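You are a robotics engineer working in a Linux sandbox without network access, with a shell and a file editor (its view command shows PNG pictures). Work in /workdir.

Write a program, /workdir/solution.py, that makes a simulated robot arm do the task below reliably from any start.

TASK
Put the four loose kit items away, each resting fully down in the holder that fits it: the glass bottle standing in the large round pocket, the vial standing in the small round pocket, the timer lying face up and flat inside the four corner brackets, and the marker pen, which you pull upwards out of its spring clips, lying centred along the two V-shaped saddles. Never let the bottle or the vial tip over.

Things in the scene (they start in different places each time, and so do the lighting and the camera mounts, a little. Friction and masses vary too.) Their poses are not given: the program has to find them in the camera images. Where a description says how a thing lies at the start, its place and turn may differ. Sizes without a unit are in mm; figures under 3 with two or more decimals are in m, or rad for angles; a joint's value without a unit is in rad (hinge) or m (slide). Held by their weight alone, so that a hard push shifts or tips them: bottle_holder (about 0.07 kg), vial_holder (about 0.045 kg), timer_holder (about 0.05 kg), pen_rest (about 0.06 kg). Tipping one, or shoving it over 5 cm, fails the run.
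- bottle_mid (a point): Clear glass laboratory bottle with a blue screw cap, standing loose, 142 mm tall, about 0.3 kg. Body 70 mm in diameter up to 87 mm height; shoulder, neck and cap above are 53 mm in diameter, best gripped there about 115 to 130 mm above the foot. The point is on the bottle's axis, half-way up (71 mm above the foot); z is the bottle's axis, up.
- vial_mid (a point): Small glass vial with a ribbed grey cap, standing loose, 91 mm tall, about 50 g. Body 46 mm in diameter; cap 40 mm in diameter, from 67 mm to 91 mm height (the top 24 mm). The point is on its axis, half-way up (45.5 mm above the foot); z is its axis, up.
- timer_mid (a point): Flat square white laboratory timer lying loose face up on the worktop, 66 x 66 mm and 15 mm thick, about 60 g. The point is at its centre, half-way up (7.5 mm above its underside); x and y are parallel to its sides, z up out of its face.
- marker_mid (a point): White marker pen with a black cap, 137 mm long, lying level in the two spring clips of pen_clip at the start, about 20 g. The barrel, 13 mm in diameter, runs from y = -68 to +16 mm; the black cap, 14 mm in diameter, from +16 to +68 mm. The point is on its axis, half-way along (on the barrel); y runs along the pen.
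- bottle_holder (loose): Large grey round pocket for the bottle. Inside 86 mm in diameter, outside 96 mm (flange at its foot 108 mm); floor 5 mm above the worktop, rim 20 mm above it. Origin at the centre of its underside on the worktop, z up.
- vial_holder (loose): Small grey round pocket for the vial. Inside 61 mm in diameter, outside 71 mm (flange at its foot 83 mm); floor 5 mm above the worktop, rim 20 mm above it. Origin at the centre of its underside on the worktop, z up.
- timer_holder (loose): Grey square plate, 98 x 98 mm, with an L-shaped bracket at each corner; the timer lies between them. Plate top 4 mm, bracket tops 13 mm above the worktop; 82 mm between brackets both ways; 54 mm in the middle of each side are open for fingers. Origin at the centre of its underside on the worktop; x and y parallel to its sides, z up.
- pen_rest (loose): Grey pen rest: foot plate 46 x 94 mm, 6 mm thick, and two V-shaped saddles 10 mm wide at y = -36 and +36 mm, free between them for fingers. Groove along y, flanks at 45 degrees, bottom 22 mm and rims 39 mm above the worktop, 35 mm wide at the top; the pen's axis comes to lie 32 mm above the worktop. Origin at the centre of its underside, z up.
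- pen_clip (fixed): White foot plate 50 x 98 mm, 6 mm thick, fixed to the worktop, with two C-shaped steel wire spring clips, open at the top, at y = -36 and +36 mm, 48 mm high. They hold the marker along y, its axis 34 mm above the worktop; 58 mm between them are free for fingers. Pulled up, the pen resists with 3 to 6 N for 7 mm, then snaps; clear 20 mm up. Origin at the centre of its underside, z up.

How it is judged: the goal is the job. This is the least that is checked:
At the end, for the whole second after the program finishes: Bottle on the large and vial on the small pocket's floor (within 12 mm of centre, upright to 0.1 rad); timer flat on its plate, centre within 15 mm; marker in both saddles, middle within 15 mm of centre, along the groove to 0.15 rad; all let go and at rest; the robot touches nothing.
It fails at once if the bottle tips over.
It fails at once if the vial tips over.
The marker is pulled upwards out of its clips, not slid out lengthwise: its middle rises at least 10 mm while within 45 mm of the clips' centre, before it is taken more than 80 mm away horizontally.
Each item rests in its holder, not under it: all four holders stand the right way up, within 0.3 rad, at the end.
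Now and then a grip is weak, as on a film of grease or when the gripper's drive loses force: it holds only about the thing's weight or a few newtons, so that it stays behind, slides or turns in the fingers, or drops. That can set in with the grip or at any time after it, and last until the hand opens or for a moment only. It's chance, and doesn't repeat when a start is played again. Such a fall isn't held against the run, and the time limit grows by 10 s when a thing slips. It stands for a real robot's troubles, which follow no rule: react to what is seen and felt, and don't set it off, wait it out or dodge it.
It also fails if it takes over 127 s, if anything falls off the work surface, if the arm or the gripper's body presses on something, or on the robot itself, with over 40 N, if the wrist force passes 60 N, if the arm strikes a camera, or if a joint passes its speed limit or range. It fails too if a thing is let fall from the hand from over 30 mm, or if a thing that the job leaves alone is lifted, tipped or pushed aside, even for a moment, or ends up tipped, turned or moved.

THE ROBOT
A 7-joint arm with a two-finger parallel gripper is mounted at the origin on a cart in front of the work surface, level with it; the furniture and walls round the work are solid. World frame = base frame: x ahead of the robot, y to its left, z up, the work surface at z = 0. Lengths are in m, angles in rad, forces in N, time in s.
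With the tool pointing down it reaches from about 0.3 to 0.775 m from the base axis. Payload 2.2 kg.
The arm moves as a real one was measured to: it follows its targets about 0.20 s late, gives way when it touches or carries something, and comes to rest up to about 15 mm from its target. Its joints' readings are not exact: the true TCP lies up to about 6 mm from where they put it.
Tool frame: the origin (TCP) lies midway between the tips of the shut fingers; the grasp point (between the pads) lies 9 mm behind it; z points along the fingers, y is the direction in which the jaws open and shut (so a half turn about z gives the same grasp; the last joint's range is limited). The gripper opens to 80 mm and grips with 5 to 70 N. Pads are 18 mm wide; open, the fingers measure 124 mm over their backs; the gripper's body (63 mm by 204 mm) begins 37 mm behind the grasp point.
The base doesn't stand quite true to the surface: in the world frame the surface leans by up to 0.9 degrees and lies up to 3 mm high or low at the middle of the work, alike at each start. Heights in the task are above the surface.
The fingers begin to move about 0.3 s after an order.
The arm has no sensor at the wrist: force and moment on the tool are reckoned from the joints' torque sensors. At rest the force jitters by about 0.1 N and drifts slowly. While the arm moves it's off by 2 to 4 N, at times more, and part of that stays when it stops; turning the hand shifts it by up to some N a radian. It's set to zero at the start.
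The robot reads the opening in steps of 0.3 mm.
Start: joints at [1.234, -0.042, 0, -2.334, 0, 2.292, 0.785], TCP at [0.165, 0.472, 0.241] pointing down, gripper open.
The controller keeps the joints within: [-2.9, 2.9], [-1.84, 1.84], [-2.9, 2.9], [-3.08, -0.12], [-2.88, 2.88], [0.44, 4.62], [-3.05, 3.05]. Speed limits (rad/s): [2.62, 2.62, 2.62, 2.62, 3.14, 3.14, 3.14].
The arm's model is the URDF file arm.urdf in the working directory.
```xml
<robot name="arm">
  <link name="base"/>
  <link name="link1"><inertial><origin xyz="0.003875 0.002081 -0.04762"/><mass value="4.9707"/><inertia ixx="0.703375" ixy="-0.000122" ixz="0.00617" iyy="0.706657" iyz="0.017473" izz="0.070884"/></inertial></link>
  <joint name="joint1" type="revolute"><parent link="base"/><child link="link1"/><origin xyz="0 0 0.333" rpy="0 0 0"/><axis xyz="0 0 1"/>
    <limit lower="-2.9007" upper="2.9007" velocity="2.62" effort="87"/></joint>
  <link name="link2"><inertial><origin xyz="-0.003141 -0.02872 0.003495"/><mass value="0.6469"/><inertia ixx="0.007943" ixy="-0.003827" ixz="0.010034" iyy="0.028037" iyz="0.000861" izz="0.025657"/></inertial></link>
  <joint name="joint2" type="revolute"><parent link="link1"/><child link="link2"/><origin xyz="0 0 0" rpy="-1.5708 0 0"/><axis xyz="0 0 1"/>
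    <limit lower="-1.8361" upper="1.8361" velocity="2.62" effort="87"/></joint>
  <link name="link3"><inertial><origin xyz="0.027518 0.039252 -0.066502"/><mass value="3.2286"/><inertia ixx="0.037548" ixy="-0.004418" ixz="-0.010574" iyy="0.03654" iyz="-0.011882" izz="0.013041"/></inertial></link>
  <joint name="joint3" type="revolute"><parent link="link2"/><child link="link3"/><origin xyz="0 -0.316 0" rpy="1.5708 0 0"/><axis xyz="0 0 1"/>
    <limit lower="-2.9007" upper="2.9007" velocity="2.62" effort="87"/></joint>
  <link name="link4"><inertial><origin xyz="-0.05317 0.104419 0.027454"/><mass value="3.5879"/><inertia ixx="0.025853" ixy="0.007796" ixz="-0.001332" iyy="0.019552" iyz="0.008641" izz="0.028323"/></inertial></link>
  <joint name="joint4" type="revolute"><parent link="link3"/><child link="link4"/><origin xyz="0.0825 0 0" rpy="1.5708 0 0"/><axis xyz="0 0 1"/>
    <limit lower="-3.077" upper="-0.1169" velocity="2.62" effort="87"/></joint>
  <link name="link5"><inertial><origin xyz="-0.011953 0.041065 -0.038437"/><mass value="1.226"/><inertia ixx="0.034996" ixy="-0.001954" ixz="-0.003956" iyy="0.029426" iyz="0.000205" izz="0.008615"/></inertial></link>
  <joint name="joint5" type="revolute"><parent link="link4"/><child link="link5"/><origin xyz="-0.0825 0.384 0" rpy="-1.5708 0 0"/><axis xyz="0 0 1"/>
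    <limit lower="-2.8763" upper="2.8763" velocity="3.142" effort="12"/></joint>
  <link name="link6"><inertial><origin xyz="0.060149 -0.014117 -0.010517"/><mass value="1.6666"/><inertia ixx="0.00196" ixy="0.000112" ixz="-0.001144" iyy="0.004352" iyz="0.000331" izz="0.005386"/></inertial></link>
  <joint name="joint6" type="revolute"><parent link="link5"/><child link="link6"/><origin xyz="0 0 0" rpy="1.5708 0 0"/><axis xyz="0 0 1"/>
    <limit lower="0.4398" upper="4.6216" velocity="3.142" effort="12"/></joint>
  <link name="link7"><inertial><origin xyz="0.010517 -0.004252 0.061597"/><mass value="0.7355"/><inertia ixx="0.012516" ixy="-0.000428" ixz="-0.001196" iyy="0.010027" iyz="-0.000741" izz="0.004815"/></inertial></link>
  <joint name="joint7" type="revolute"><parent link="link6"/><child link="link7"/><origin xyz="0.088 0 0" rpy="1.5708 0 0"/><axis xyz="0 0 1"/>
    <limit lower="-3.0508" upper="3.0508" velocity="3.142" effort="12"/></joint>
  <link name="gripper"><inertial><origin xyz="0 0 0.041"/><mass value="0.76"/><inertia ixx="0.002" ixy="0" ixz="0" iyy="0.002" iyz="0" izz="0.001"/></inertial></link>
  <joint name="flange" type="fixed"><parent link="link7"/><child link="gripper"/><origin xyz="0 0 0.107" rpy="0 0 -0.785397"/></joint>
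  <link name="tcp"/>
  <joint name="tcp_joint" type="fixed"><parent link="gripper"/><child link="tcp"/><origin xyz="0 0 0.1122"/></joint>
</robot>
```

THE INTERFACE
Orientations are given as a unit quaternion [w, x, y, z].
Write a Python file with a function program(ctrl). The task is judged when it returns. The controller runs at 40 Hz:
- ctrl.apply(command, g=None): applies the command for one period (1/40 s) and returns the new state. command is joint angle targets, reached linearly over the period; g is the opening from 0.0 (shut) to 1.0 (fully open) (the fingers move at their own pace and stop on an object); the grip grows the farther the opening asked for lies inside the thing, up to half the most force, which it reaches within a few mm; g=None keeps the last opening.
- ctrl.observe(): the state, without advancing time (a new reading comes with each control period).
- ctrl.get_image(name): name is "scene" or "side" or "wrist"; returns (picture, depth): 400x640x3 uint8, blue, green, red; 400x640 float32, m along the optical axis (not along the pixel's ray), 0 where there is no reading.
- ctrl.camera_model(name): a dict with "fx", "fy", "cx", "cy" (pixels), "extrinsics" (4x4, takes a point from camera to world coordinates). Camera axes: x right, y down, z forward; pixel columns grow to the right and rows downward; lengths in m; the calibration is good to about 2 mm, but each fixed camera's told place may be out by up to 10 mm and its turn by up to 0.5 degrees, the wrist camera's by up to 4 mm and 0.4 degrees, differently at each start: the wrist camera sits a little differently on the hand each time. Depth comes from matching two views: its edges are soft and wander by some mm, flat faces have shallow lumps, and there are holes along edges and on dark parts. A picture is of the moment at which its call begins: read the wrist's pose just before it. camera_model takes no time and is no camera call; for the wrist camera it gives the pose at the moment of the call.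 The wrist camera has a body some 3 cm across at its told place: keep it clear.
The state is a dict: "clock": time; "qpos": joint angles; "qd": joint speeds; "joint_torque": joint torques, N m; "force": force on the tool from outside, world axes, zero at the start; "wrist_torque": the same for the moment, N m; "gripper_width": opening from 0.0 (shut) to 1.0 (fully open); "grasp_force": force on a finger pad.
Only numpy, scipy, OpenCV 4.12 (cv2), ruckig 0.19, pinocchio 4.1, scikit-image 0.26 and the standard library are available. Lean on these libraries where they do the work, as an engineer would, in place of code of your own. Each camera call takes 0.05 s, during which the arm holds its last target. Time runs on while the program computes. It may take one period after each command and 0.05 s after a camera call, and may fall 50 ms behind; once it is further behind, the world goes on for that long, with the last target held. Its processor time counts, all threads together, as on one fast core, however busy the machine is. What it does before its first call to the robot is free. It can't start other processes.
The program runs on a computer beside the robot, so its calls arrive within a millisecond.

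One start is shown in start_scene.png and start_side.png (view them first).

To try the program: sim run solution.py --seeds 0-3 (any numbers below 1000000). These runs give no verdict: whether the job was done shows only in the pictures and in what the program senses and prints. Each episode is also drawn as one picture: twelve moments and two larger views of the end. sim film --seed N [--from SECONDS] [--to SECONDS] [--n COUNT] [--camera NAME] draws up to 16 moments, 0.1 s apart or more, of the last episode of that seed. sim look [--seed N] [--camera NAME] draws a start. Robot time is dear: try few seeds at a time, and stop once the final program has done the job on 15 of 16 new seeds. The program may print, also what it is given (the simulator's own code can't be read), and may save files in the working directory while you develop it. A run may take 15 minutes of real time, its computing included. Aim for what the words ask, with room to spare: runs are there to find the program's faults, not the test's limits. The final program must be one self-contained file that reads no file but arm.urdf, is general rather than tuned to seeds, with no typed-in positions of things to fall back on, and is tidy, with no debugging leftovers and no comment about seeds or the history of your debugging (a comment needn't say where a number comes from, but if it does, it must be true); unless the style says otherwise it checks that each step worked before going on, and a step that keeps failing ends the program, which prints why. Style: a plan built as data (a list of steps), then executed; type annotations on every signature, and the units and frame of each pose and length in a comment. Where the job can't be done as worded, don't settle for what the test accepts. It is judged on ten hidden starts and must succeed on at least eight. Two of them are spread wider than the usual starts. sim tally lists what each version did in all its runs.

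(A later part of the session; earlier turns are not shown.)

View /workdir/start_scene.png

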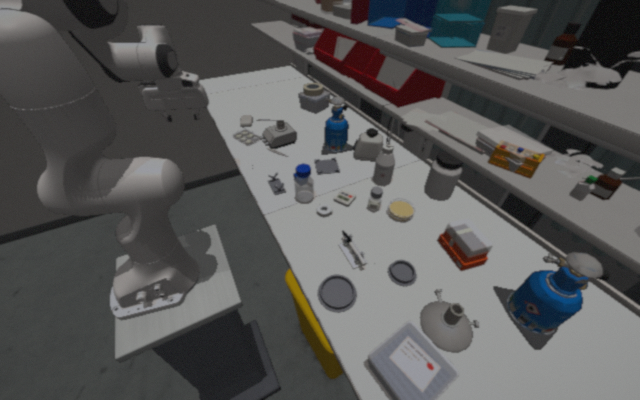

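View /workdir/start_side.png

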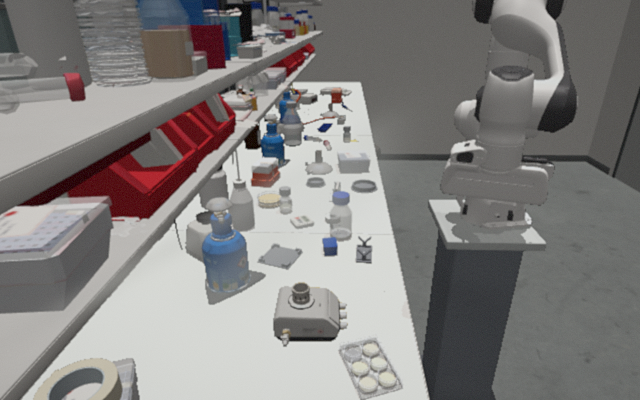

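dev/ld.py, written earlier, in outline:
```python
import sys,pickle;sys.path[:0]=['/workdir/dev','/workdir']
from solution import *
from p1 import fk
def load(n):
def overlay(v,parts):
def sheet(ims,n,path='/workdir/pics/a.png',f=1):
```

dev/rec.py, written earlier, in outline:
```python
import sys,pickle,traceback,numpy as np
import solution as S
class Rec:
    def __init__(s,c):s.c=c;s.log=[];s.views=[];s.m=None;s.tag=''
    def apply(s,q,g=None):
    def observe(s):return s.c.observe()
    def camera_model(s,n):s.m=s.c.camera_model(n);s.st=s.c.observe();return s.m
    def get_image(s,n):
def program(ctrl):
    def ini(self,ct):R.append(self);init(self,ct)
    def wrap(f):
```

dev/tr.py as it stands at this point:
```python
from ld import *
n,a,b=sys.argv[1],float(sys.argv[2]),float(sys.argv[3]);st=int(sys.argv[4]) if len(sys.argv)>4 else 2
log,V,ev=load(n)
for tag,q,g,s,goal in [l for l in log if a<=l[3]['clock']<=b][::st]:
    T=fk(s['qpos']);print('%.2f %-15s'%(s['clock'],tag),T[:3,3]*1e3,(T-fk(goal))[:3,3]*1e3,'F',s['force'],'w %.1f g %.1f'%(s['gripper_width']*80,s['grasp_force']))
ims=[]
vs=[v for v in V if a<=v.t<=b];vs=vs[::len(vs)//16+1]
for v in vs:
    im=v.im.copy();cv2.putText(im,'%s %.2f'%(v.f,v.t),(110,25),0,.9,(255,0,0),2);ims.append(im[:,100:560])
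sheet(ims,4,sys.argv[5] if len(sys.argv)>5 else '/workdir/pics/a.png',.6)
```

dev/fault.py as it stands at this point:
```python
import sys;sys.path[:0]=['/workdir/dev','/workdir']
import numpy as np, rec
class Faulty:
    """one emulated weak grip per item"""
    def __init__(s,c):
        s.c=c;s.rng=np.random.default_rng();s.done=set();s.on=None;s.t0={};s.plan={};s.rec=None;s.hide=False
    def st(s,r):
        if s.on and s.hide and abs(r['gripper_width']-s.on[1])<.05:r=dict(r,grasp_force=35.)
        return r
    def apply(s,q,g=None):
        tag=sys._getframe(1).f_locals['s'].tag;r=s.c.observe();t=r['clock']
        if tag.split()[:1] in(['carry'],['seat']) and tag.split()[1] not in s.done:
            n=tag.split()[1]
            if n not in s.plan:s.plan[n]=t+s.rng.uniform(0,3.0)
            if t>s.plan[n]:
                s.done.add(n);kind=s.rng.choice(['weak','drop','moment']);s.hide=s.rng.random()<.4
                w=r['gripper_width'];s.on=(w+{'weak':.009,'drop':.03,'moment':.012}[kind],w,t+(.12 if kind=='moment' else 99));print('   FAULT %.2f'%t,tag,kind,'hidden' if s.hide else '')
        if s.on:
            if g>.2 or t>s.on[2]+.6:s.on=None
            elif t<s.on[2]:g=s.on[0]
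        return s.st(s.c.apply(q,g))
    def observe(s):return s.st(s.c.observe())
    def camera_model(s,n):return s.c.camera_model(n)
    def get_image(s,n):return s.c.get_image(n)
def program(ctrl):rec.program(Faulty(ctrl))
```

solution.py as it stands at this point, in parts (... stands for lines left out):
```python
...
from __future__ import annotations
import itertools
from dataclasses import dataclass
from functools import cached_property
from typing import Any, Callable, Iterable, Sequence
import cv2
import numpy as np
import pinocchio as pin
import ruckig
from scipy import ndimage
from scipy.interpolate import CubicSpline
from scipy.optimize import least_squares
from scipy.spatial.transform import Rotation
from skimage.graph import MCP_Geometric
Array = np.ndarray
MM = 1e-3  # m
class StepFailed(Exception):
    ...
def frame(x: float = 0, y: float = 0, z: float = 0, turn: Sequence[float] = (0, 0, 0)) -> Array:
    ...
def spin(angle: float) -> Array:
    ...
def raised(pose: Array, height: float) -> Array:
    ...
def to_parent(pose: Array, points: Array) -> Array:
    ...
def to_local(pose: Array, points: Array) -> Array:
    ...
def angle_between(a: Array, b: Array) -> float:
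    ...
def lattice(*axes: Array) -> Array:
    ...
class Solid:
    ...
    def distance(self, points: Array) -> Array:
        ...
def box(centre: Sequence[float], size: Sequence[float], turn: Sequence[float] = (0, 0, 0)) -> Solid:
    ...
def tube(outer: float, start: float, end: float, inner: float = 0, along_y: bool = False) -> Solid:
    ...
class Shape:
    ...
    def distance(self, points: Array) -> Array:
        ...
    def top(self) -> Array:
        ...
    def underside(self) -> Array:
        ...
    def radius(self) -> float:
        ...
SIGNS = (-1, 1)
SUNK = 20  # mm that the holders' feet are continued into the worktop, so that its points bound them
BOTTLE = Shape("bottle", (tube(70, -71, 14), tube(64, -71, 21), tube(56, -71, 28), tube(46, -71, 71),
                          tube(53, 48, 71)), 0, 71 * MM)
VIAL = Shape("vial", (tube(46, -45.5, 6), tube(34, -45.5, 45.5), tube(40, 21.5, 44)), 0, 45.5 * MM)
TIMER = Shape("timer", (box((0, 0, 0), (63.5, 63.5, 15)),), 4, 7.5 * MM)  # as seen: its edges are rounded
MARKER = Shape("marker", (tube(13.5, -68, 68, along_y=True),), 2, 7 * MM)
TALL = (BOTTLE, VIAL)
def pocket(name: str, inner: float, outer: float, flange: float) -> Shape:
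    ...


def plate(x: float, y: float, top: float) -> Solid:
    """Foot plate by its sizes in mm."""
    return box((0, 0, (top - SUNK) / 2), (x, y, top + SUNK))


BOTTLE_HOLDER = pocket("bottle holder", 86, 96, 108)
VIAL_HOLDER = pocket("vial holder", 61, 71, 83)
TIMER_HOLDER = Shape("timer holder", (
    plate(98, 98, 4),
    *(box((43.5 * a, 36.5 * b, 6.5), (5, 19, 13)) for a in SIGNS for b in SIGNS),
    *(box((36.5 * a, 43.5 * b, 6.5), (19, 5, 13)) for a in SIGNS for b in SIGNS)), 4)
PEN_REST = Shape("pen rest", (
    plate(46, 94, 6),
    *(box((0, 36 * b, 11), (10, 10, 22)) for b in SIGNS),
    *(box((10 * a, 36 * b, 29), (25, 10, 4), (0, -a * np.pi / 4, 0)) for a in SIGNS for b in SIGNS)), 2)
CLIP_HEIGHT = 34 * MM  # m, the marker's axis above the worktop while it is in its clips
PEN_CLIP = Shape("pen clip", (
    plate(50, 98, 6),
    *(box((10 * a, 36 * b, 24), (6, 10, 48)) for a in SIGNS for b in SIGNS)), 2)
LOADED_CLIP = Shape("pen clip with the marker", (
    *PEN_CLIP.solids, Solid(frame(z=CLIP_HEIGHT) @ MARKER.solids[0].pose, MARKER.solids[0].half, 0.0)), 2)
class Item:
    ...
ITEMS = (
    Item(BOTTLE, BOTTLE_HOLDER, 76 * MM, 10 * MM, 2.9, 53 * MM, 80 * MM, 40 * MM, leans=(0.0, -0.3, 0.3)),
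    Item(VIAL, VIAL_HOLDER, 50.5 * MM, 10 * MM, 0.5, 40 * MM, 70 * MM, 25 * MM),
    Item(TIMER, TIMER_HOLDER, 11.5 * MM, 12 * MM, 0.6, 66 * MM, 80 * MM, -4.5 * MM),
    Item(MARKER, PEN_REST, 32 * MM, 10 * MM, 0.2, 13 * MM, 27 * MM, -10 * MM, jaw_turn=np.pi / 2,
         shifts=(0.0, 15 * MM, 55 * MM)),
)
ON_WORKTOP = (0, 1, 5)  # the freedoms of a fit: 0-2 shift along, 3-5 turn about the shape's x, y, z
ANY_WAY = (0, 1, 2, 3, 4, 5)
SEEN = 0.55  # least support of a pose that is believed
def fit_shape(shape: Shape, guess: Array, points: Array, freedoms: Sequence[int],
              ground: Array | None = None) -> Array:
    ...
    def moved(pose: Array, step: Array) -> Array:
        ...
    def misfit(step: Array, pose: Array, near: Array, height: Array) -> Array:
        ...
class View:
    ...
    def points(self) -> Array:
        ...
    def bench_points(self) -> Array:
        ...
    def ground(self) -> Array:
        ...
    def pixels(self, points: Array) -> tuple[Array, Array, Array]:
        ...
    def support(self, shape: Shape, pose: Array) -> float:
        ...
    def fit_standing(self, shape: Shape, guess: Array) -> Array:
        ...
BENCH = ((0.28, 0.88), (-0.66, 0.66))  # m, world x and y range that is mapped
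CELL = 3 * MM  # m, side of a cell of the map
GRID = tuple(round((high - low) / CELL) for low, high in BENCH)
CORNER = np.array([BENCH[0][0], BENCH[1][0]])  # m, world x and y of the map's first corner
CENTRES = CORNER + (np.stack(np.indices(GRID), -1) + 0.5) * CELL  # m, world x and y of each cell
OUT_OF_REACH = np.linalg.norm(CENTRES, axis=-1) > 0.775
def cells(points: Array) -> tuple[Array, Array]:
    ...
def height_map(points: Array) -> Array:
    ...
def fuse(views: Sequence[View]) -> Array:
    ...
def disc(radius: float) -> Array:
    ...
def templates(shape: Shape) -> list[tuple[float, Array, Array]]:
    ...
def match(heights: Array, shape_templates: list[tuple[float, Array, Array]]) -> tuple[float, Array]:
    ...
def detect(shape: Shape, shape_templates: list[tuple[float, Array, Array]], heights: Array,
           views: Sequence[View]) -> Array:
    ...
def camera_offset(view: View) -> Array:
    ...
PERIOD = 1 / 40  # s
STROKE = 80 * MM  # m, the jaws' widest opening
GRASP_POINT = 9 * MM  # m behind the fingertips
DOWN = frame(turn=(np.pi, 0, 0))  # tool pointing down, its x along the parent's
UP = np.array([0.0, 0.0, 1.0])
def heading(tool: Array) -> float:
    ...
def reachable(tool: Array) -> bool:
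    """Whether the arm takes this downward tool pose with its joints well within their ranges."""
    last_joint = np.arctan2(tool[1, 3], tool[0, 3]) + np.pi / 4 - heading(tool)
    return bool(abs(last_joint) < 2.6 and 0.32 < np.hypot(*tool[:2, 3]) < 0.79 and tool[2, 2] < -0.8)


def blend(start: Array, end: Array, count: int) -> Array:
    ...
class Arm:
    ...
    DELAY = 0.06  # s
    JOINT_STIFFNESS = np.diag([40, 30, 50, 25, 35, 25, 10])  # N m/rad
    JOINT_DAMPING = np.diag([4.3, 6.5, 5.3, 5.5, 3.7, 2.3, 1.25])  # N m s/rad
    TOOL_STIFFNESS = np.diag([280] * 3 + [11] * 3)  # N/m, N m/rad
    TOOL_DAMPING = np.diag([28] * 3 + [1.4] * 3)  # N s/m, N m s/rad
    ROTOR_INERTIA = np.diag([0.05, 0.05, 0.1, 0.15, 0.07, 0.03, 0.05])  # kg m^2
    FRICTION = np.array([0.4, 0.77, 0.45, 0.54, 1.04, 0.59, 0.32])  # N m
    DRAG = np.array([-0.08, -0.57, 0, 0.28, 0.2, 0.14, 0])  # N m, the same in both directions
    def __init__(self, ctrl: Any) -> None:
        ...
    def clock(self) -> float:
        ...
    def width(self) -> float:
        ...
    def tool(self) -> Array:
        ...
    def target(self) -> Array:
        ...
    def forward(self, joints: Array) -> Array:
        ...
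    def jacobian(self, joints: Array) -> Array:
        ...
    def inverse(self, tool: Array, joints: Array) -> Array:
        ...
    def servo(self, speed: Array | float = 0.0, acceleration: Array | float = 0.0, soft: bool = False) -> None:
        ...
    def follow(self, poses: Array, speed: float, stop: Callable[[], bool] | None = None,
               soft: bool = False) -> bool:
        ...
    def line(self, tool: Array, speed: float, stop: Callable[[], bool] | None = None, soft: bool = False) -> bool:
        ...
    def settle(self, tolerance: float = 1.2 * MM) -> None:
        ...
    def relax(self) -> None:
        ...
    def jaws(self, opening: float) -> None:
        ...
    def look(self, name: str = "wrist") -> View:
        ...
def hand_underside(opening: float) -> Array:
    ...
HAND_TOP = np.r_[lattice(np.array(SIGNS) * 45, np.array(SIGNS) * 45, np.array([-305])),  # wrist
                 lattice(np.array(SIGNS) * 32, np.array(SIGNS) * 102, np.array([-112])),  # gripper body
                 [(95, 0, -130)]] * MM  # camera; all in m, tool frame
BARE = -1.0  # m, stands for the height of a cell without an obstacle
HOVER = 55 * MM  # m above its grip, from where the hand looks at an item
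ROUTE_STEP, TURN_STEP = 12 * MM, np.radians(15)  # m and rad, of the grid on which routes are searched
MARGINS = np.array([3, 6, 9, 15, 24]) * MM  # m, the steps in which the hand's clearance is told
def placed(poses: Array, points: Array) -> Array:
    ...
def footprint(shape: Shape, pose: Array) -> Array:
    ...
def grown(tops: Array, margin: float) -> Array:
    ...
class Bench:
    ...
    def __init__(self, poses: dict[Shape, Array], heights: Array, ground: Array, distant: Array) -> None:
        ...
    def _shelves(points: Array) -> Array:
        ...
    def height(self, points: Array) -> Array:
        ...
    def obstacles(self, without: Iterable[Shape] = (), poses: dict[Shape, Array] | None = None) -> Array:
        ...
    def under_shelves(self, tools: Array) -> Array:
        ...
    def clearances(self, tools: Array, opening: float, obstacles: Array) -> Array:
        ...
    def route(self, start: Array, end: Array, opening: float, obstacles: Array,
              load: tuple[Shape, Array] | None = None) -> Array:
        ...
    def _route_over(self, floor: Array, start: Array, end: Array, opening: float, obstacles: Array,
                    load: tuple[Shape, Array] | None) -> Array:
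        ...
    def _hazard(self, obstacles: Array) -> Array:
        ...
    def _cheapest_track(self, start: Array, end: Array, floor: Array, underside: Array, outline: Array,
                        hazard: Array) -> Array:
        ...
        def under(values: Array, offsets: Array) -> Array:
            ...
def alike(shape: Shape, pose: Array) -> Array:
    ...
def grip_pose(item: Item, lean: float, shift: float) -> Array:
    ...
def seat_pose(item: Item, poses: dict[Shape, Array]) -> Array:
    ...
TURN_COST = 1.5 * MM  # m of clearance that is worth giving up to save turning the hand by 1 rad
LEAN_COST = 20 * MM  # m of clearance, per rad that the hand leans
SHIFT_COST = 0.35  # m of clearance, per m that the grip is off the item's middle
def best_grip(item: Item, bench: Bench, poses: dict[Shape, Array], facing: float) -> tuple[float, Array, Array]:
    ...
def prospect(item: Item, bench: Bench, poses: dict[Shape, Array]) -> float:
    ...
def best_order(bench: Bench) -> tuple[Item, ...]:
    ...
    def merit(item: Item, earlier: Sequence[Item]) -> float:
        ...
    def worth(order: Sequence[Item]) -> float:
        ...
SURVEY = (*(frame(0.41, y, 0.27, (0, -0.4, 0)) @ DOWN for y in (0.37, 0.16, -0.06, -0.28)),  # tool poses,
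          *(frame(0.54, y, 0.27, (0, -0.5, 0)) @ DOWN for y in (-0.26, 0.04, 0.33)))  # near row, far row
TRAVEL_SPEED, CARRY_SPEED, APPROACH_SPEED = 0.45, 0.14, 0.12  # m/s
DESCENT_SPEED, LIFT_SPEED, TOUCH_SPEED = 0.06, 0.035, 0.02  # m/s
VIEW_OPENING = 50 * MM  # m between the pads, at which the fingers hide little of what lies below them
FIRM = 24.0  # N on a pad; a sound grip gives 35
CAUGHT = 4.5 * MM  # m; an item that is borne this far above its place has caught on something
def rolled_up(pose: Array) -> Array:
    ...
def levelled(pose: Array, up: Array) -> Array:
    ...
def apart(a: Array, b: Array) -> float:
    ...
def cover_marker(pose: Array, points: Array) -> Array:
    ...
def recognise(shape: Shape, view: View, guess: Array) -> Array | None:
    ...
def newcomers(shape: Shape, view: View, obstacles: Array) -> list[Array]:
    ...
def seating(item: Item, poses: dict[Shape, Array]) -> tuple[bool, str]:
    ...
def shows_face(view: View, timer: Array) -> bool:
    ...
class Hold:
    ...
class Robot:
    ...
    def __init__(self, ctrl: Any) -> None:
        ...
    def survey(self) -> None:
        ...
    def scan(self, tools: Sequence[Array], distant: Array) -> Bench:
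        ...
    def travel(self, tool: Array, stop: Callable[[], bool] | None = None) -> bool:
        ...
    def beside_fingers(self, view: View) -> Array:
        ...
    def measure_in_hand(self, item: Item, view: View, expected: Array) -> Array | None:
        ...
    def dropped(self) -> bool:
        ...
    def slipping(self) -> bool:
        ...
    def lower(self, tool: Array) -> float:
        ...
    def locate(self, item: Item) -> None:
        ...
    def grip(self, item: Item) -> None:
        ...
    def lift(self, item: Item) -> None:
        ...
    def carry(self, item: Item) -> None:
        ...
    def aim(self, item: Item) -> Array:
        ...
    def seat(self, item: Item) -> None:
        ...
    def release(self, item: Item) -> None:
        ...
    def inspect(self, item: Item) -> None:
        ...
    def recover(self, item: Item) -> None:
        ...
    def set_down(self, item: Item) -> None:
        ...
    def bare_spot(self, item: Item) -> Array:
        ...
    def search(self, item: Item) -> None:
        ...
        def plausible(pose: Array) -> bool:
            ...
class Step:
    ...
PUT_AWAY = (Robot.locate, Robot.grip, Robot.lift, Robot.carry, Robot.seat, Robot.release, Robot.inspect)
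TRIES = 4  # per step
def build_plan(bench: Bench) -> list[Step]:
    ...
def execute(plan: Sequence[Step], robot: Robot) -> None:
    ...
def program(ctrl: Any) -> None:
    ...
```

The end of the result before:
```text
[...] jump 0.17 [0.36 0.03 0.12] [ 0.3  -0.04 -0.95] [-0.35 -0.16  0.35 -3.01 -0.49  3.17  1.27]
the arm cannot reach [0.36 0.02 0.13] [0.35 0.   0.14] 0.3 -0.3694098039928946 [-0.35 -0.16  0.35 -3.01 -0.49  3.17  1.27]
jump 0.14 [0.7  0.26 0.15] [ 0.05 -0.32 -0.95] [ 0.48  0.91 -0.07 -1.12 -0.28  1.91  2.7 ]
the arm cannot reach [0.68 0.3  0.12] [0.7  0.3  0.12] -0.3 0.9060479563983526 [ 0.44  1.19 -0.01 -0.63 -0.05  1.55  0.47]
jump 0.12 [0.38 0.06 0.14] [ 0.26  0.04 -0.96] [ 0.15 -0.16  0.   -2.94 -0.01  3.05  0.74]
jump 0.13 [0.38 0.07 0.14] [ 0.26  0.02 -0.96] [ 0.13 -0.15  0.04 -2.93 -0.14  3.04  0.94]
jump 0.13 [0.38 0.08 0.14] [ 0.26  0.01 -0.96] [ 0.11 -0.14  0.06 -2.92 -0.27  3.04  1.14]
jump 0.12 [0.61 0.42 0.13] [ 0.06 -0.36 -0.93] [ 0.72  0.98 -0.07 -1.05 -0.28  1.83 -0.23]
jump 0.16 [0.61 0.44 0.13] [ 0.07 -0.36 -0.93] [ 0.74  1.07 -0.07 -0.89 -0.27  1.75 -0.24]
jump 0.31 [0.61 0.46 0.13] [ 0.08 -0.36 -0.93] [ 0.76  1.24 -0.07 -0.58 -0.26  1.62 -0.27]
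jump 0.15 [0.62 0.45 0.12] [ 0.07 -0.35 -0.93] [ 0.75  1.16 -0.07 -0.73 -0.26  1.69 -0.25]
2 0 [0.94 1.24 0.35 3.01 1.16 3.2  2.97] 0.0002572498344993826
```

```bash
cd /workdir; python3 - <<'E'
s=open('solution.py').read()
a='''    return bool(abs(last_joint) < 2.6 and 0.32 < np.hypot(*tool[:2, 3]) < 0.79 and tool[2, 2] < -0.8)
'''
assert a in s
s=s.replace(a,'''    radii = np.hypot(*to_parent(tool, np.array([(0, 0, 0), (0, 0, -0.22)]))[:, :2].T)  # m, of fingertips and wrist
    return bool(abs(last_joint) < 2.6 and 0.33 < radii.min() and radii.max() < 0.785 and tool[2, 2] < -0.8)
''')
open('solution.py','w').write(s)
E
awk 'length>120{print FNR": "length}' solution.py; sim run dev/fault.py --seeds 14-16 | grep -v "rec \|drawn"
```

```text
seed 14: ran (104.58 s, 5.56 s of it while the program computed)
  peaks (forces smoothed over 0.04 s; joint_speed as a share of its limit): {'wrist_N': 13.28, 'joint_speed': 0.61}
  printed:
     17.8 s: lift failed: the marker slips as it is lifted
       FAULT 26.03 carry marker moment hidden
     26.7 s: carry failed: the marker slips on the way
     39.9 s: the marker is in its holder, 0.4 mm off centre, -1.0 mm high, 0.009 rad askew
       FAULT 45.59 carry vial moment 
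     46.1 s: carry failed: the vial slips on the way
     59.6 s: the vial is in its holder, 2.1 mm off centre, -0.3 mm high, 0.033 rad askew
       FAULT 67.85 carry timer weak 
     68.3 s: carry failed: the timer slips on the way
     82.0 s: the timer is in its holder, 1.9 mm off centre, -0.2 mm high, 0.002 rad askew
       FAULT 87.73 carry bottle drop 
     88.2 s: carry failed: the bottle slips on the way
    102.2 s: the bottle is in its holder, 1.0 mm off centre, 0.2 mm high, 0.004 rad askew
    All four items are put away.
seed 15: ran (65.48 s, 5.1 s of it while the program computed)
  peaks (forces smoothed over 0.04 s; joint_speed as a share of its limit): {'wrist_N': 5.65, 'joint_speed': 0.6}
  printed:
       FAULT 17.18 carry vial moment hidden
     26.9 s: the vial is in its holder, 0.5 mm off centre, 0.2 mm high, 0.030 rad askew
       FAULT 34.05 carry timer weak 
     34.5 s: seat failed: the timer slips over its holder
     45.4 s: the timer is in its holder, 1.5 mm off centre, -0.1 mm high, 0.001 rad askew
       FAULT 51.71 carry bottle drop hidden
     52.4 s: carry failed: the bottle slips on the way
     61.6 s: locate failed: the bottle lies too steeply to be gripped
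     62.1 s: locate failed: the bottle lies too steeply to be gripped
     62.5 s: locate failed: the bottle lies too steeply to be gripped
     63.0 s: locate failed: the bottle lies too steeply to be gripped
    Stopped: locate failed 4 times: the bottle lies too steeply to be gripped
seed 16: ran (92.63 s, 4.56 s of it while the program computed)
  peaks (forces smoothed over 0.04 s; joint_speed as a share of its limit): {'wrist_N': 7.48, 'joint_speed': 0.55}
  printed:
     15.8 s: lift failed: the vial slips as it is lifted
       FAULT 23.42 carry vial weak hidden
     28.5 s: the vial is in its holder, 1.8 mm off centre, 0.1 mm high, 0.030 rad askew
       FAULT 34.38 carry timer moment hidden
     35.0 s: carry failed: the timer slips on the way
     42.1 s: carry failed: the timer slips on the way
     54.0 s: the timer is in its holder, 0.4 mm off centre, -0.2 mm high, 0.002 rad askew
       FAULT 60.93 carry bottle weak 
     61.3 s: seat failed: the bottle slips over its holder
     67.2 s: the bottle is in its holder, 1.8 mm off centre, -0.6 mm high, 0.003 rad askew
       FAULT 75.07 carry marker drop 
     75.5 s: carry failed: the marker slips on the way
     90.4 s: the marker is in its holder, 3.6 mm off centre, -0.8 mm high, 0.012 rad askew
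    All four items are put away.
3 run
```

```bash
cd /workdir; sim film --seed 15 --from 51.9 --to 54.3 --n 12 --camera wrist; n=$(ls -t data/r_* | head -3 | sed 's/.*r_//;s/.pkl//'); for k in $n; do python3 - $k <<'E'
import sys;sys.path.insert(0,'dev')
from ld import *
log,V,ev=load(sys.argv[1])
if 63<log[-1][3]['clock']+1<68:
    for tag,q,g,s,goal in [l for l in log if 50.5<=l[3]['clock']<=54.5][::4]:
        T=fk(s['qpos']);print('%.2f %-15s'%(s['clock'],tag),T[:3,3]*1e3,'w %.1f'%(s['gripper_width']*80))
    print([e[3]['bottle holder'][:3,3]*1e3 for e in ev][-1])
E
done
```

View /workdir/pics/part_0_15.png

```text
picture: /workdir/pics/part_1_15.png
50.56 carry bottle    [520.5 332.2 130.1] w 52.0
50.66 carry bottle    [507.9 326.8 129. ] w 52.0
50.81 carry bottle    [488.5 320.5 128.2] w 52.0
50.91 carry bottle    [476.8 315.1 128.3] w 52.0
51.06 carry bottle    [460.5 303.4 128.2] w 52.0
51.21 carry bottle    [446.9 288.3 127.6] w 52.0
51.31 carry bottle    [440.4 276.4 127.6] w 52.0
51.46 carry bottle    [435.2 256.  130.4] w 52.0
51.56 carry bottle    [433.7 243.6 135. ] w 52.0
51.71 carry bottle    [430.2 225.7 143. ] w 52.0
51.86 carry bottle    [424.6 205.1 145.6] w 52.0
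51.96 carry bottle    [422.  191.  145.3] w 52.0
52.11 carry bottle    [422.2 170.2 146.4] w 54.1
52.21 carry bottle    [423.3 157.9 149. ] w 54.4
52.36 carry bottle    [422.7 136.7 150.1] w 54.4
52.71 recover bottle  [419.2 136.4 147.2] w 54.4
52.81 recover bottle  [419.5 136.1 147.3] w 54.4
52.91 recover bottle  [420.3 136.7 149.8] w 54.4
53.01 recover bottle  [418.9 144.2 152.3] w 54.4
53.11 recover bottle  [413.6 155.5 151.5] w 54.4
53.21 recover bottle  [405.  168.2 148.9] w 54.4
53.31 recover bottle  [396.2 180.9 146.4] w 54.4
53.41 recover bottle  [388.6 192.4 145.7] w 54.4
53.51 recover bottle  [384.9 198.9 146.9] w 54.4
53.61 recover bottle  [385.  199.  148.2] w 54.4
53.71 recover bottle  [384.  198.8 147. ] w 54.4
53.81 recover bottle  [381.6 198.7 141.3] w 54.4
53.91 recover bottle  [381.1 199.3 135.4] w 54.4
54.01 recover bottle  [381.6 199.6 129.7] w 54.4
54.11 recover bottle  [381.8 199.7 123.7] w 54.4
54.21 recover bottle  [382.1 199.8 118.6] w 54.4
54.31 recover bottle  [382.3 199.9 117.8] w 54.4
54.41 recover bottle  [381.4 199.4 115. ] w 54.4
[417.4 109.   -0.4]
```

```text
The path /workdir/pics/part_0_15.png does not exist. Please provide a valid path.
```

View /workdir/pics/part_1_15.png

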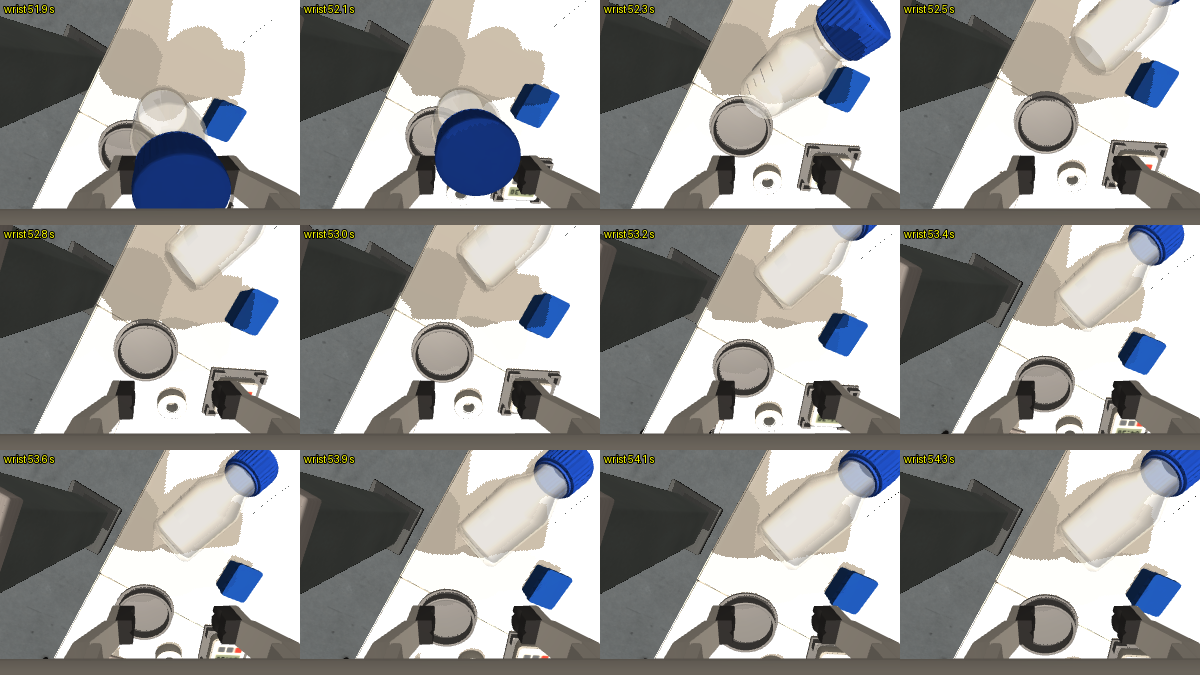

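```bash
cd /workdir; sim run solution.py --seeds 100-107
```

```text
seed 100: ran (69.17 s, 2.94 s of it while the program computed)
  peaks (forces smoothed over 0.04 s; joint_speed as a share of its limit): {'wrist_N': 8.5, 'joint_speed': 0.53}
  printed:
     23.0 s: the timer is in its holder, 1.4 mm off centre, -0.1 mm high, 0.002 rad askew
     32.7 s: the vial is in its holder, 1.5 mm off centre, 0.5 mm high, 0.032 rad askew
     43.2 s: the bottle is in its holder, 1.6 mm off centre, 1.3 mm high, 0.004 rad askew
     49.0 s: lift failed: the marker slips as it is lifted
     67.8 s: the marker is in its holder, 1.8 mm off centre, -0.7 mm high, 0.010 rad askew
    All four items are put away.
seed 101: ran (71.32 s, 2.87 s of it while the program computed)
  peaks (forces smoothed over 0.04 s; joint_speed as a share of its limit): {'wrist_N': 6.74, 'joint_speed': 0.53}
  printed:
     26.6 s: the vial is in its holder, 0.9 mm off centre, 0.3 mm high, 0.036 rad askew
     37.9 s: the bottle is in its holder, 3.8 mm off centre, 1.1 mm high, 0.002 rad askew
     56.2 s: the marker is in its holder, 2.7 mm off centre, -0.9 mm high, 0.005 rad askew
     59.9 s: lift failed: the timer slips as it is lifted
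     70.0 s: the timer is in its holder, 0.4 mm off centre, -0.1 mm high, 0.001 rad askew
    All four items are put away.
seed 102: ran (80.93 s, 3.01 s of it while the program computed)
  peaks (forces smoothed over 0.04 s; joint_speed as a share of its limit): {'wrist_N': 8.38, 'joint_speed': 0.5}
  printed:
     18.4 s: lift failed: the marker slips as it is lifted
     31.6 s: the marker is in its holder, 0.9 mm off centre, -1.2 mm high, 0.007 rad askew
     36.8 s: lift failed: the bottle slips as it is lifted
     41.7 s: lift failed: the bottle slips as it is lifted
     57.6 s: the bottle is in its holder, 1.8 mm off centre, -0.4 mm high, 0.002 rad askew
     67.3 s: the timer is in its holder, 0.6 mm off centre, -0.3 mm high, 0.002 rad askew
     79.6 s: the vial is in its holder, 0.5 mm off centre, -0.6 mm high, 0.039 rad askew
    All four items are put away.
seed 103: ran (59.46 s, 2.31 s of it while the program computed)
  peaks (forces smoothed over 0.04 s; joint_speed as a share of its limit): {'wrist_N': 8.72, 'joint_speed': 0.55}
  printed:
     23.2 s: the timer is in its holder, 1.6 mm off centre, -0.1 mm high, 0.003 rad askew
     32.9 s: the bottle is in its holder, 1.3 mm off centre, 0.7 mm high, 0.002 rad askew
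     48.1 s: the marker is in its holder, 1.9 mm off centre, -0.9 mm high, 0.009 rad askew
     58.2 s: the vial is in its holder, 1.0 mm off centre, 0.1 mm high, 0.031 rad askew
    All four items are put away.
seed 104: ran (58.77 s, 1.69 s of it while the program computed)
  peaks (forces smoothed over 0.04 s; joint_speed as a share of its limit): {'wrist_N': 6.76, 'joint_speed': 0.47}
  printed:
     22.2 s: the bottle is in its holder, 1.2 mm off centre, 1.6 mm high, 0.008 rad askew
     34.2 s: the marker is in its holder, 1.9 mm off centre, -0.7 mm high, 0.008 rad askew
     46.1 s: the vial is in its holder, 0.2 mm off centre, 0.7 mm high, 0.035 rad askew
     57.4 s: the timer is in its holder, 2.0 mm off centre, -0.0 mm high, 0.003 rad askew
    All four items are put away.
seed 105: ran (65.49 s, 2.49 s of it while the program computed)
  peaks (forces smoothed over 0.04 s; joint_speed as a share of its limit): {'wrist_N': 7.58, 'joint_speed': 0.53}
  printed:
     23.6 s: the bottle is in its holder, 1.2 mm off centre, 0.6 mm high, 0.003 rad askew
     37.1 s: the marker is in its holder, 1.5 mm off centre, -0.9 mm high, 0.009 rad askew
     48.6 s: the vial is in its holder, 2.2 mm off centre, 0.1 mm high, 0.025 rad askew
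     64.1 s: the timer is in its holder, 1.8 mm off centre, -0.2 mm high, 0.002 rad askew
    All four items are put away.
seed 106: ran (72.9 s, 2.95 s of it while the program computed)
  peaks (forces smoothed over 0.04 s; joint_speed as a share of its limit): {'wrist_N': 8.42, 'joint_speed': 0.53}
  printed:
     25.0 s: the vial is in its holder, 0.8 mm off centre, 0.4 mm high, 0.029 rad askew
     29.6 s: carry failed: the timer slips on the way
     41.0 s: the timer is in its holder, 2.1 mm off centre, -0.1 mm high, 0.000 rad askew
     53.4 s: the bottle is in its holder, 0.3 mm off centre, 1.2 mm high, 0.005 rad askew
     58.5 s: lift failed: the marker slips as it is lifted
     71.5 s: the marker is in its holder, 0.5 mm off centre, -0.8 mm high, 0.008 rad askew
    All four items are put away.
seed 107: ran (66.36 s, 2.31 s of it while the program computed)
  peaks (forces smoothed over 0.04 s; joint_speed as a share of its limit): {'wrist_N': 8.77, 'joint_speed': 0.53}
  printed:
     17.9 s: carry failed: the vial slips on the way
     29.0 s: the vial is in its holder, 1.0 mm off centre, -0.3 mm high, 0.040 rad askew
     38.9 s: the bottle is in its holder, 1.2 mm off centre, 0.0 mm high, 0.004 rad askew
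     51.8 s: the timer is in its holder, 0.6 mm off centre, -0.2 mm high, 0.001 rad askew
     65.0 s: the marker is in its holder, 0.4 mm off centre, -1.2 mm high, 0.008 rad askew
    All four items are put away.
seed 100 drawn, picture: /workdir/pics/film_32_100.png
seed 101 drawn, picture: /workdir/pics/film_32_101.png
seed 102 drawn, picture: /workdir/pics/film_32_102.png
seed 103 drawn, picture: /workdir/pics/film_32_103.png
seed 104 drawn, picture: /workdir/pics/film_32_104.png
seed 105 drawn, picture: /workdir/pics/film_32_105.png
seed 106 drawn, picture: /workdir/pics/film_32_106.png
seed 107 drawn, picture: /workdir/pics/film_32_107.png
8 run
```

```bash
cd /workdir; python3 - <<'E'
import sys,glob,os;sys.path.insert(0,'dev')
from ld import *
for f in sorted(glob.glob('data/r_*'),key=os.path.getmtime)[-3:]:
    log,V,ev=load(f[7:-4])
    for a,b in zip(ev,ev[1:]):
        if b[0].startswith('recover') and a[0].split()[0] in('lift','carry'):
            L=[l[3] for l in log if a[2]-.6<=l[3]['clock']<=a[2]+.3]
            print(f,a[0],round(a[2],1),np.array([s['grasp_force'] for s in L]).round().astype(int))
ims=[cv2.imread(f'pics/film_32_{s}.png')[675:,600:] for s in range(100,108)]
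sheet([cv2.resize(i[130:390,110:410],None,fx=1.6,fy=1.6,interpolation=cv2.INTER_CUBIC) for i in ims],4)
E
sim film --seed 102 --from 35.9 --to 37.5 --n 8 --camera wrist
```

View /workdir/pics/a.png

```text
data/r_183535.pkl lift marker 17.8 [ 0  0  0  0  0 35 35 35 35 35 35 35 35 35 35  8  3 35 35 35 35 35 35 35 35 35 35 35 35]
data/r_183535.pkl carry marker 26.7 [35 35 35 35 35 35 35 35 35 35 35 35 35  0  0  0  0  0  0  0  0  0  0  0  0  0  0  0  0  0  0]
data/r_183535.pkl carry vial 46.1 [35 35 35 35 35 35 35 35 35 35 35 35 35 35  8  3  1  1  0 14 35 35 35 35 35 35 35]
data/r_183535.pkl carry timer 68.3 [35 35 35 35 35 35 35 35 35 35 35 35 35  0  0  0  0  0  0  0  0  0  0  0  0]
data/r_183535.pkl carry bottle 88.2 [35 35 35 35 35 35 35 35 35 35 35 35  0  1  2  1  0  0  0  0  0  0  0  0  0  0]
data/r_176696.pkl lift vial 15.8 [ 0  0  0  0  0  0  0  0  0  0  0  0 35 35 35 35 35 24 22 22 22 22 22 22 22 22 22 22 22 22]
data/r_176696.pkl carry timer 35.0 [35 35 35 35 35 35 35 35 35 35 35 35 35  0  0  0  0  0  0  0  0  0  0  0  0  0  0  0  0  0]
data/r_176696.pkl carry timer 42.1 [35 35 35 35 35 35 35 35 35 35 35 35 35 20  8  6  5  5 35 35 35 35 35 35 35 35 35]
data/r_176696.pkl carry marker 75.5 [35 35 35 35 35 35 35 35 35 35 35 35 35  1  0  0  0  0  0  0  0  0  0  0  0  0]
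data/r_159210.pkl carry bottle 52.4 [35 35 35 35 35 35 35 35 35 35 35 35 35 35 35 35 35 35 35 35 35 35]
picture: /workdir/pics/part_2_102.png
```

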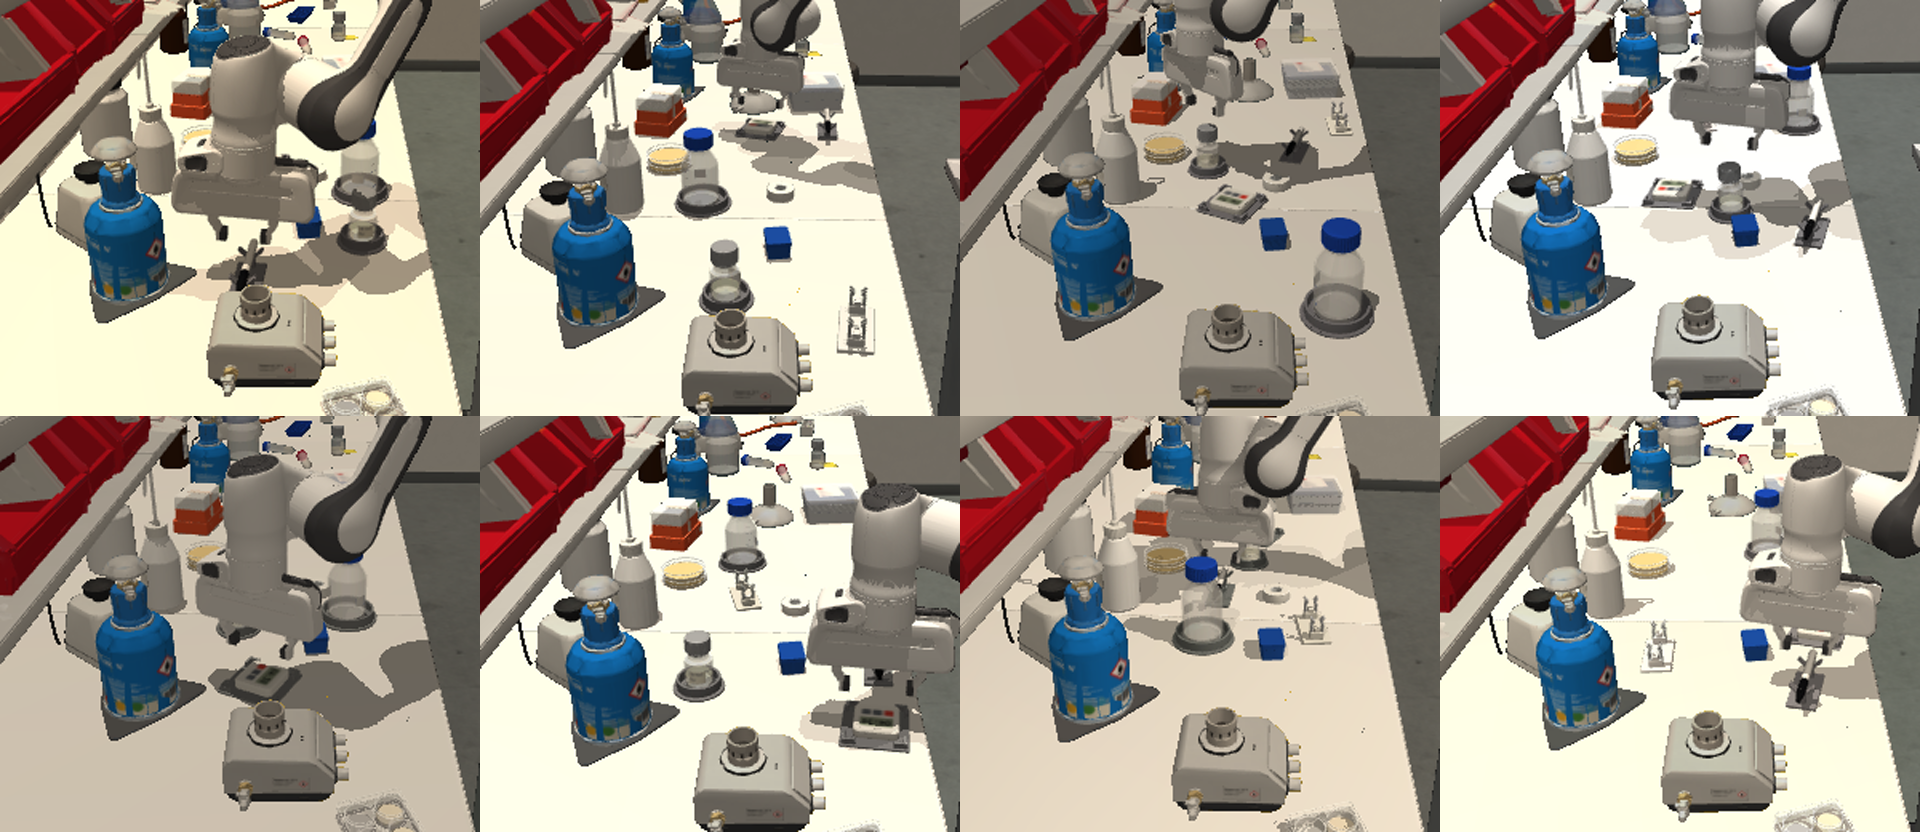

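```bash
cd /workdir; sim run solution.py --seeds 108-115
```

```text
seed 108: ran (60.48 s, 2.06 s of it while the program computed)
  peaks (forces smoothed over 0.04 s; joint_speed as a share of its limit): {'wrist_N': 6.81, 'joint_speed': 0.53}
  printed:
     22.7 s: the bottle is in its holder, 0.2 mm off centre, 0.5 mm high, 0.005 rad askew
     35.3 s: the marker is in its holder, 1.3 mm off centre, -1.0 mm high, 0.006 rad askew
     47.8 s: the timer is in its holder, 0.2 mm off centre, -0.2 mm high, 0.003 rad askew
     59.1 s: the vial is in its holder, 2.6 mm off centre, 0.1 mm high, 0.034 rad askew
    All four items are put away.
seed 109: ran (60.07 s, 2.24 s of it while the program computed)
  peaks (forces smoothed over 0.04 s; joint_speed as a share of its limit): {'wrist_N': 7.48, 'joint_speed': 0.52}
  printed:
     19.5 s: seat failed: the bottle holder is not where it was
     22.6 s: the bottle is in its holder, 0.7 mm off centre, 1.1 mm high, 0.005 rad askew
     32.8 s: the vial is in its holder, 1.3 mm off centre, 0.4 mm high, 0.033 rad askew
     45.6 s: the marker is in its holder, 0.0 mm off centre, -0.9 mm high, 0.007 rad askew
     58.7 s: the timer is in its holder, 1.0 mm off centre, -0.1 mm high, 0.002 rad askew
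    All four items are put away.
seed 110: ran (61.31 s, 2.31 s of it while the program computed)
  peaks (forces smoothed over 0.04 s; joint_speed as a share of its limit): {'wrist_N': 6.93, 'joint_speed': 0.56}
  printed:
     22.0 s: the vial is in its holder, 1.9 mm off centre, -0.2 mm high, 0.034 rad askew
     35.4 s: the timer is in its holder, 0.6 mm off centre, -0.2 mm high, 0.002 rad askew
     47.9 s: the bottle is in its holder, 1.2 mm off centre, 0.1 mm high, 0.004 rad askew
     59.9 s: the marker is in its holder, 0.5 mm off centre, -1.1 mm high, 0.007 rad askew
    All four items are put away.
seed 111: ran (69.38 s, 2.8 s of it while the program computed)
  peaks (forces smoothed over 0.04 s; joint_speed as a share of its limit): {'wrist_N': 11.36, 'joint_speed': 0.53}
  printed:
     10.0 s: locate failed: the arm cannot reach [0.532 0.277 0.111]
     32.5 s: the marker is in its holder, 2.2 mm off centre, -1.0 mm high, 0.008 rad askew
     43.7 s: the bottle is in its holder, 0.4 mm off centre, 0.3 mm high, 0.006 rad askew
     54.8 s: the vial is in its holder, 1.4 mm off centre, -0.1 mm high, 0.029 rad askew
     68.0 s: the timer is in its holder, 0.4 mm off centre, -0.2 mm high, 0.001 rad askew
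    All four items are put away.
seed 112: ran (66.13 s, 2.23 s of it while the program computed)
  peaks (forces smoothed over 0.04 s; joint_speed as a share of its limit): {'wrist_N': 11.54, 'joint_speed': 0.51}
  printed:
     26.6 s: the bottle is in its holder, 1.3 mm off centre, 0.1 mm high, 0.004 rad askew
     37.1 s: the timer is in its holder, 0.6 mm off centre, -0.2 mm high, 0.002 rad askew
     52.8 s: the marker is in its holder, 3.2 mm off centre, -1.1 mm high, 0.007 rad askew
     64.8 s: the vial is in its holder, 0.7 mm off centre, -0.2 mm high, 0.037 rad askew
    All four items are put away.
seed 113: ran (82.78 s, 2.92 s of it while the program computed)
  peaks (forces smoothed over 0.04 s; joint_speed as a share of its limit): {'wrist_N': 11.3, 'joint_speed': 0.48}
  printed:
     16.6 s: lift failed: the vial slips as it is lifted
     27.5 s: the vial is in its holder, 0.5 mm off centre, -0.1 mm high, 0.038 rad askew
     37.5 s: the timer is in its holder, 0.7 mm off centre, -0.2 mm high, 0.002 rad askew
     43.9 s: carry failed: the marker slips on the way
     62.5 s: the marker is in its holder, 3.1 mm off centre, -1.0 mm high, 0.007 rad askew
     67.8 s: lift failed: the bottle slips as it is lifted
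     81.4 s: the bottle is in its holder, 1.3 mm off centre, 0.4 mm high, 0.004 rad askew
    All four items are put away.
seed 114: ran (61.88 s, 2.28 s of it while the program computed)
  peaks (forces smoothed over 0.04 s; joint_speed as a share of its limit): {'wrist_N': 9.41, 'joint_speed': 0.45}
  printed:
     24.1 s: the timer is in its holder, 1.3 mm off centre, -0.1 mm high, 0.001 rad askew
     35.4 s: the vial is in its holder, 2.3 mm off centre, 0.5 mm high, 0.035 rad askew
     48.4 s: the marker is in its holder, 0.7 mm off centre, -0.7 mm high, 0.010 rad askew
     60.5 s: the bottle is in its holder, 0.6 mm off centre, 1.4 mm high, 0.005 rad askew
    All four items are put away.
seed 115: ran (66.14 s, 2.44 s of it while the program computed)
  peaks (forces smoothed over 0.04 s; joint_speed as a share of its limit): {'wrist_N': 6.48, 'joint_speed': 0.56}
  printed:
     30.9 s: the marker is in its holder, 0.6 mm off centre, -1.1 mm high, 0.005 rad askew
     45.2 s: the bottle is in its holder, 1.4 mm off centre, 0.1 mm high, 0.002 rad askew
     55.5 s: the vial is in its holder, 2.1 mm off centre, -0.3 mm high, 0.026 rad askew
     64.8 s: the timer is in its holder, 1.8 mm off centre, -0.3 mm high, 0.002 rad askew
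    All four items are put away.
seed 108 drawn, picture: /workdir/pics/film_40_108.png
seed 109 drawn, picture: /workdir/pics/film_40_109.png
seed 110 drawn, picture: /workdir/pics/film_40_110.png
seed 111 drawn, picture: /workdir/pics/film_40_111.png
seed 112 drawn, picture: /workdir/pics/film_40_112.png
seed 113 drawn, picture: /workdir/pics/film_40_113.png
seed 114 drawn, picture: /workdir/pics/film_40_114.png
seed 115 drawn, picture: /workdir/pics/film_40_115.png
8 run
```

```bash
cd /workdir; cp solution.py dev/v2.py; cat > dev/short.py <<'E'
import sys;sys.path[:0]=['/workdir/dev','/workdir']
import rec,solution as S
bp=S.build_plan;S.build_plan=lambda b:bp(b)[:7]
program=rec.program
E
sim run dev/short.py --seeds 109; n=$(ls -t data/r_* | head -1 | sed 's/.*r_//;s/.pkl//'); python3 - $n <<'E'
import sys;sys.path.insert(0,'dev')
from ld import *
log,V,ev=load(sys.argv[1]);ims=[]
P=[e for e in ev if e[0].startswith('carry')][0][3]
for v in [v for v in V if v.f=='aim']:
    h=v.fit_standing(BOTTLE_HOLDER,P['bottle holder']);r,c,x=v.pixels(to_parent(h,BOTTLE_HOLDER.top));b=v.depth[r,c]-x
    print(v.t,v.tool[:3,3]*1e3,v.tool[:3,2]*100,h[:3,3]*1e3,P['bottle holder'][:3,3]*1e3,v.support(BOTTLE_HOLDER,h),len(BOTTLE_HOLDER.top),(abs(b)<.003).sum(),(b>.003).sum())
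    ims.append(overlay(v,[(BOTTLE_HOLDER,h,(0,255,0))]));ims.append(v.im)
print(ev[-1][3]['bottle holder'][:3,3]*1e3);sheet(ims,2)
E
```

View /workdir/pics/a.png

```text
seed 109: ran (24.26 s, 2.06 s of it while the program computed)
  peaks (forces smoothed over 0.04 s; joint_speed as a share of its limit): {'wrist_N': 9.21, 'joint_speed': 0.46}
  printed:
     19.7 s: seat failed: the bottle holder is not where it was
     22.8 s: the bottle is in its holder, 1.6 mm off centre, 1.1 mm high, 0.002 rad askew
    All four items are put away.
    rec 190516 [ 2.2  3.8 -0.2] locate 10.0 grip 14.3 lift 17.0 carry 17.7 seat 19.4 recover 19.7 inspect 22.5
seed 109 drawn, picture: /workdir/pics/film_41_109.png
1 run
19.5083 [ 655.7 -202.   152.6] [ 32.   -0.1 -94.8] [ 655.7 -200.6    5.2] [ 656.1 -203.3    5.8] 0.5288263837486636 4053 643 141
[ 655.4 -200.7    4.9]
```

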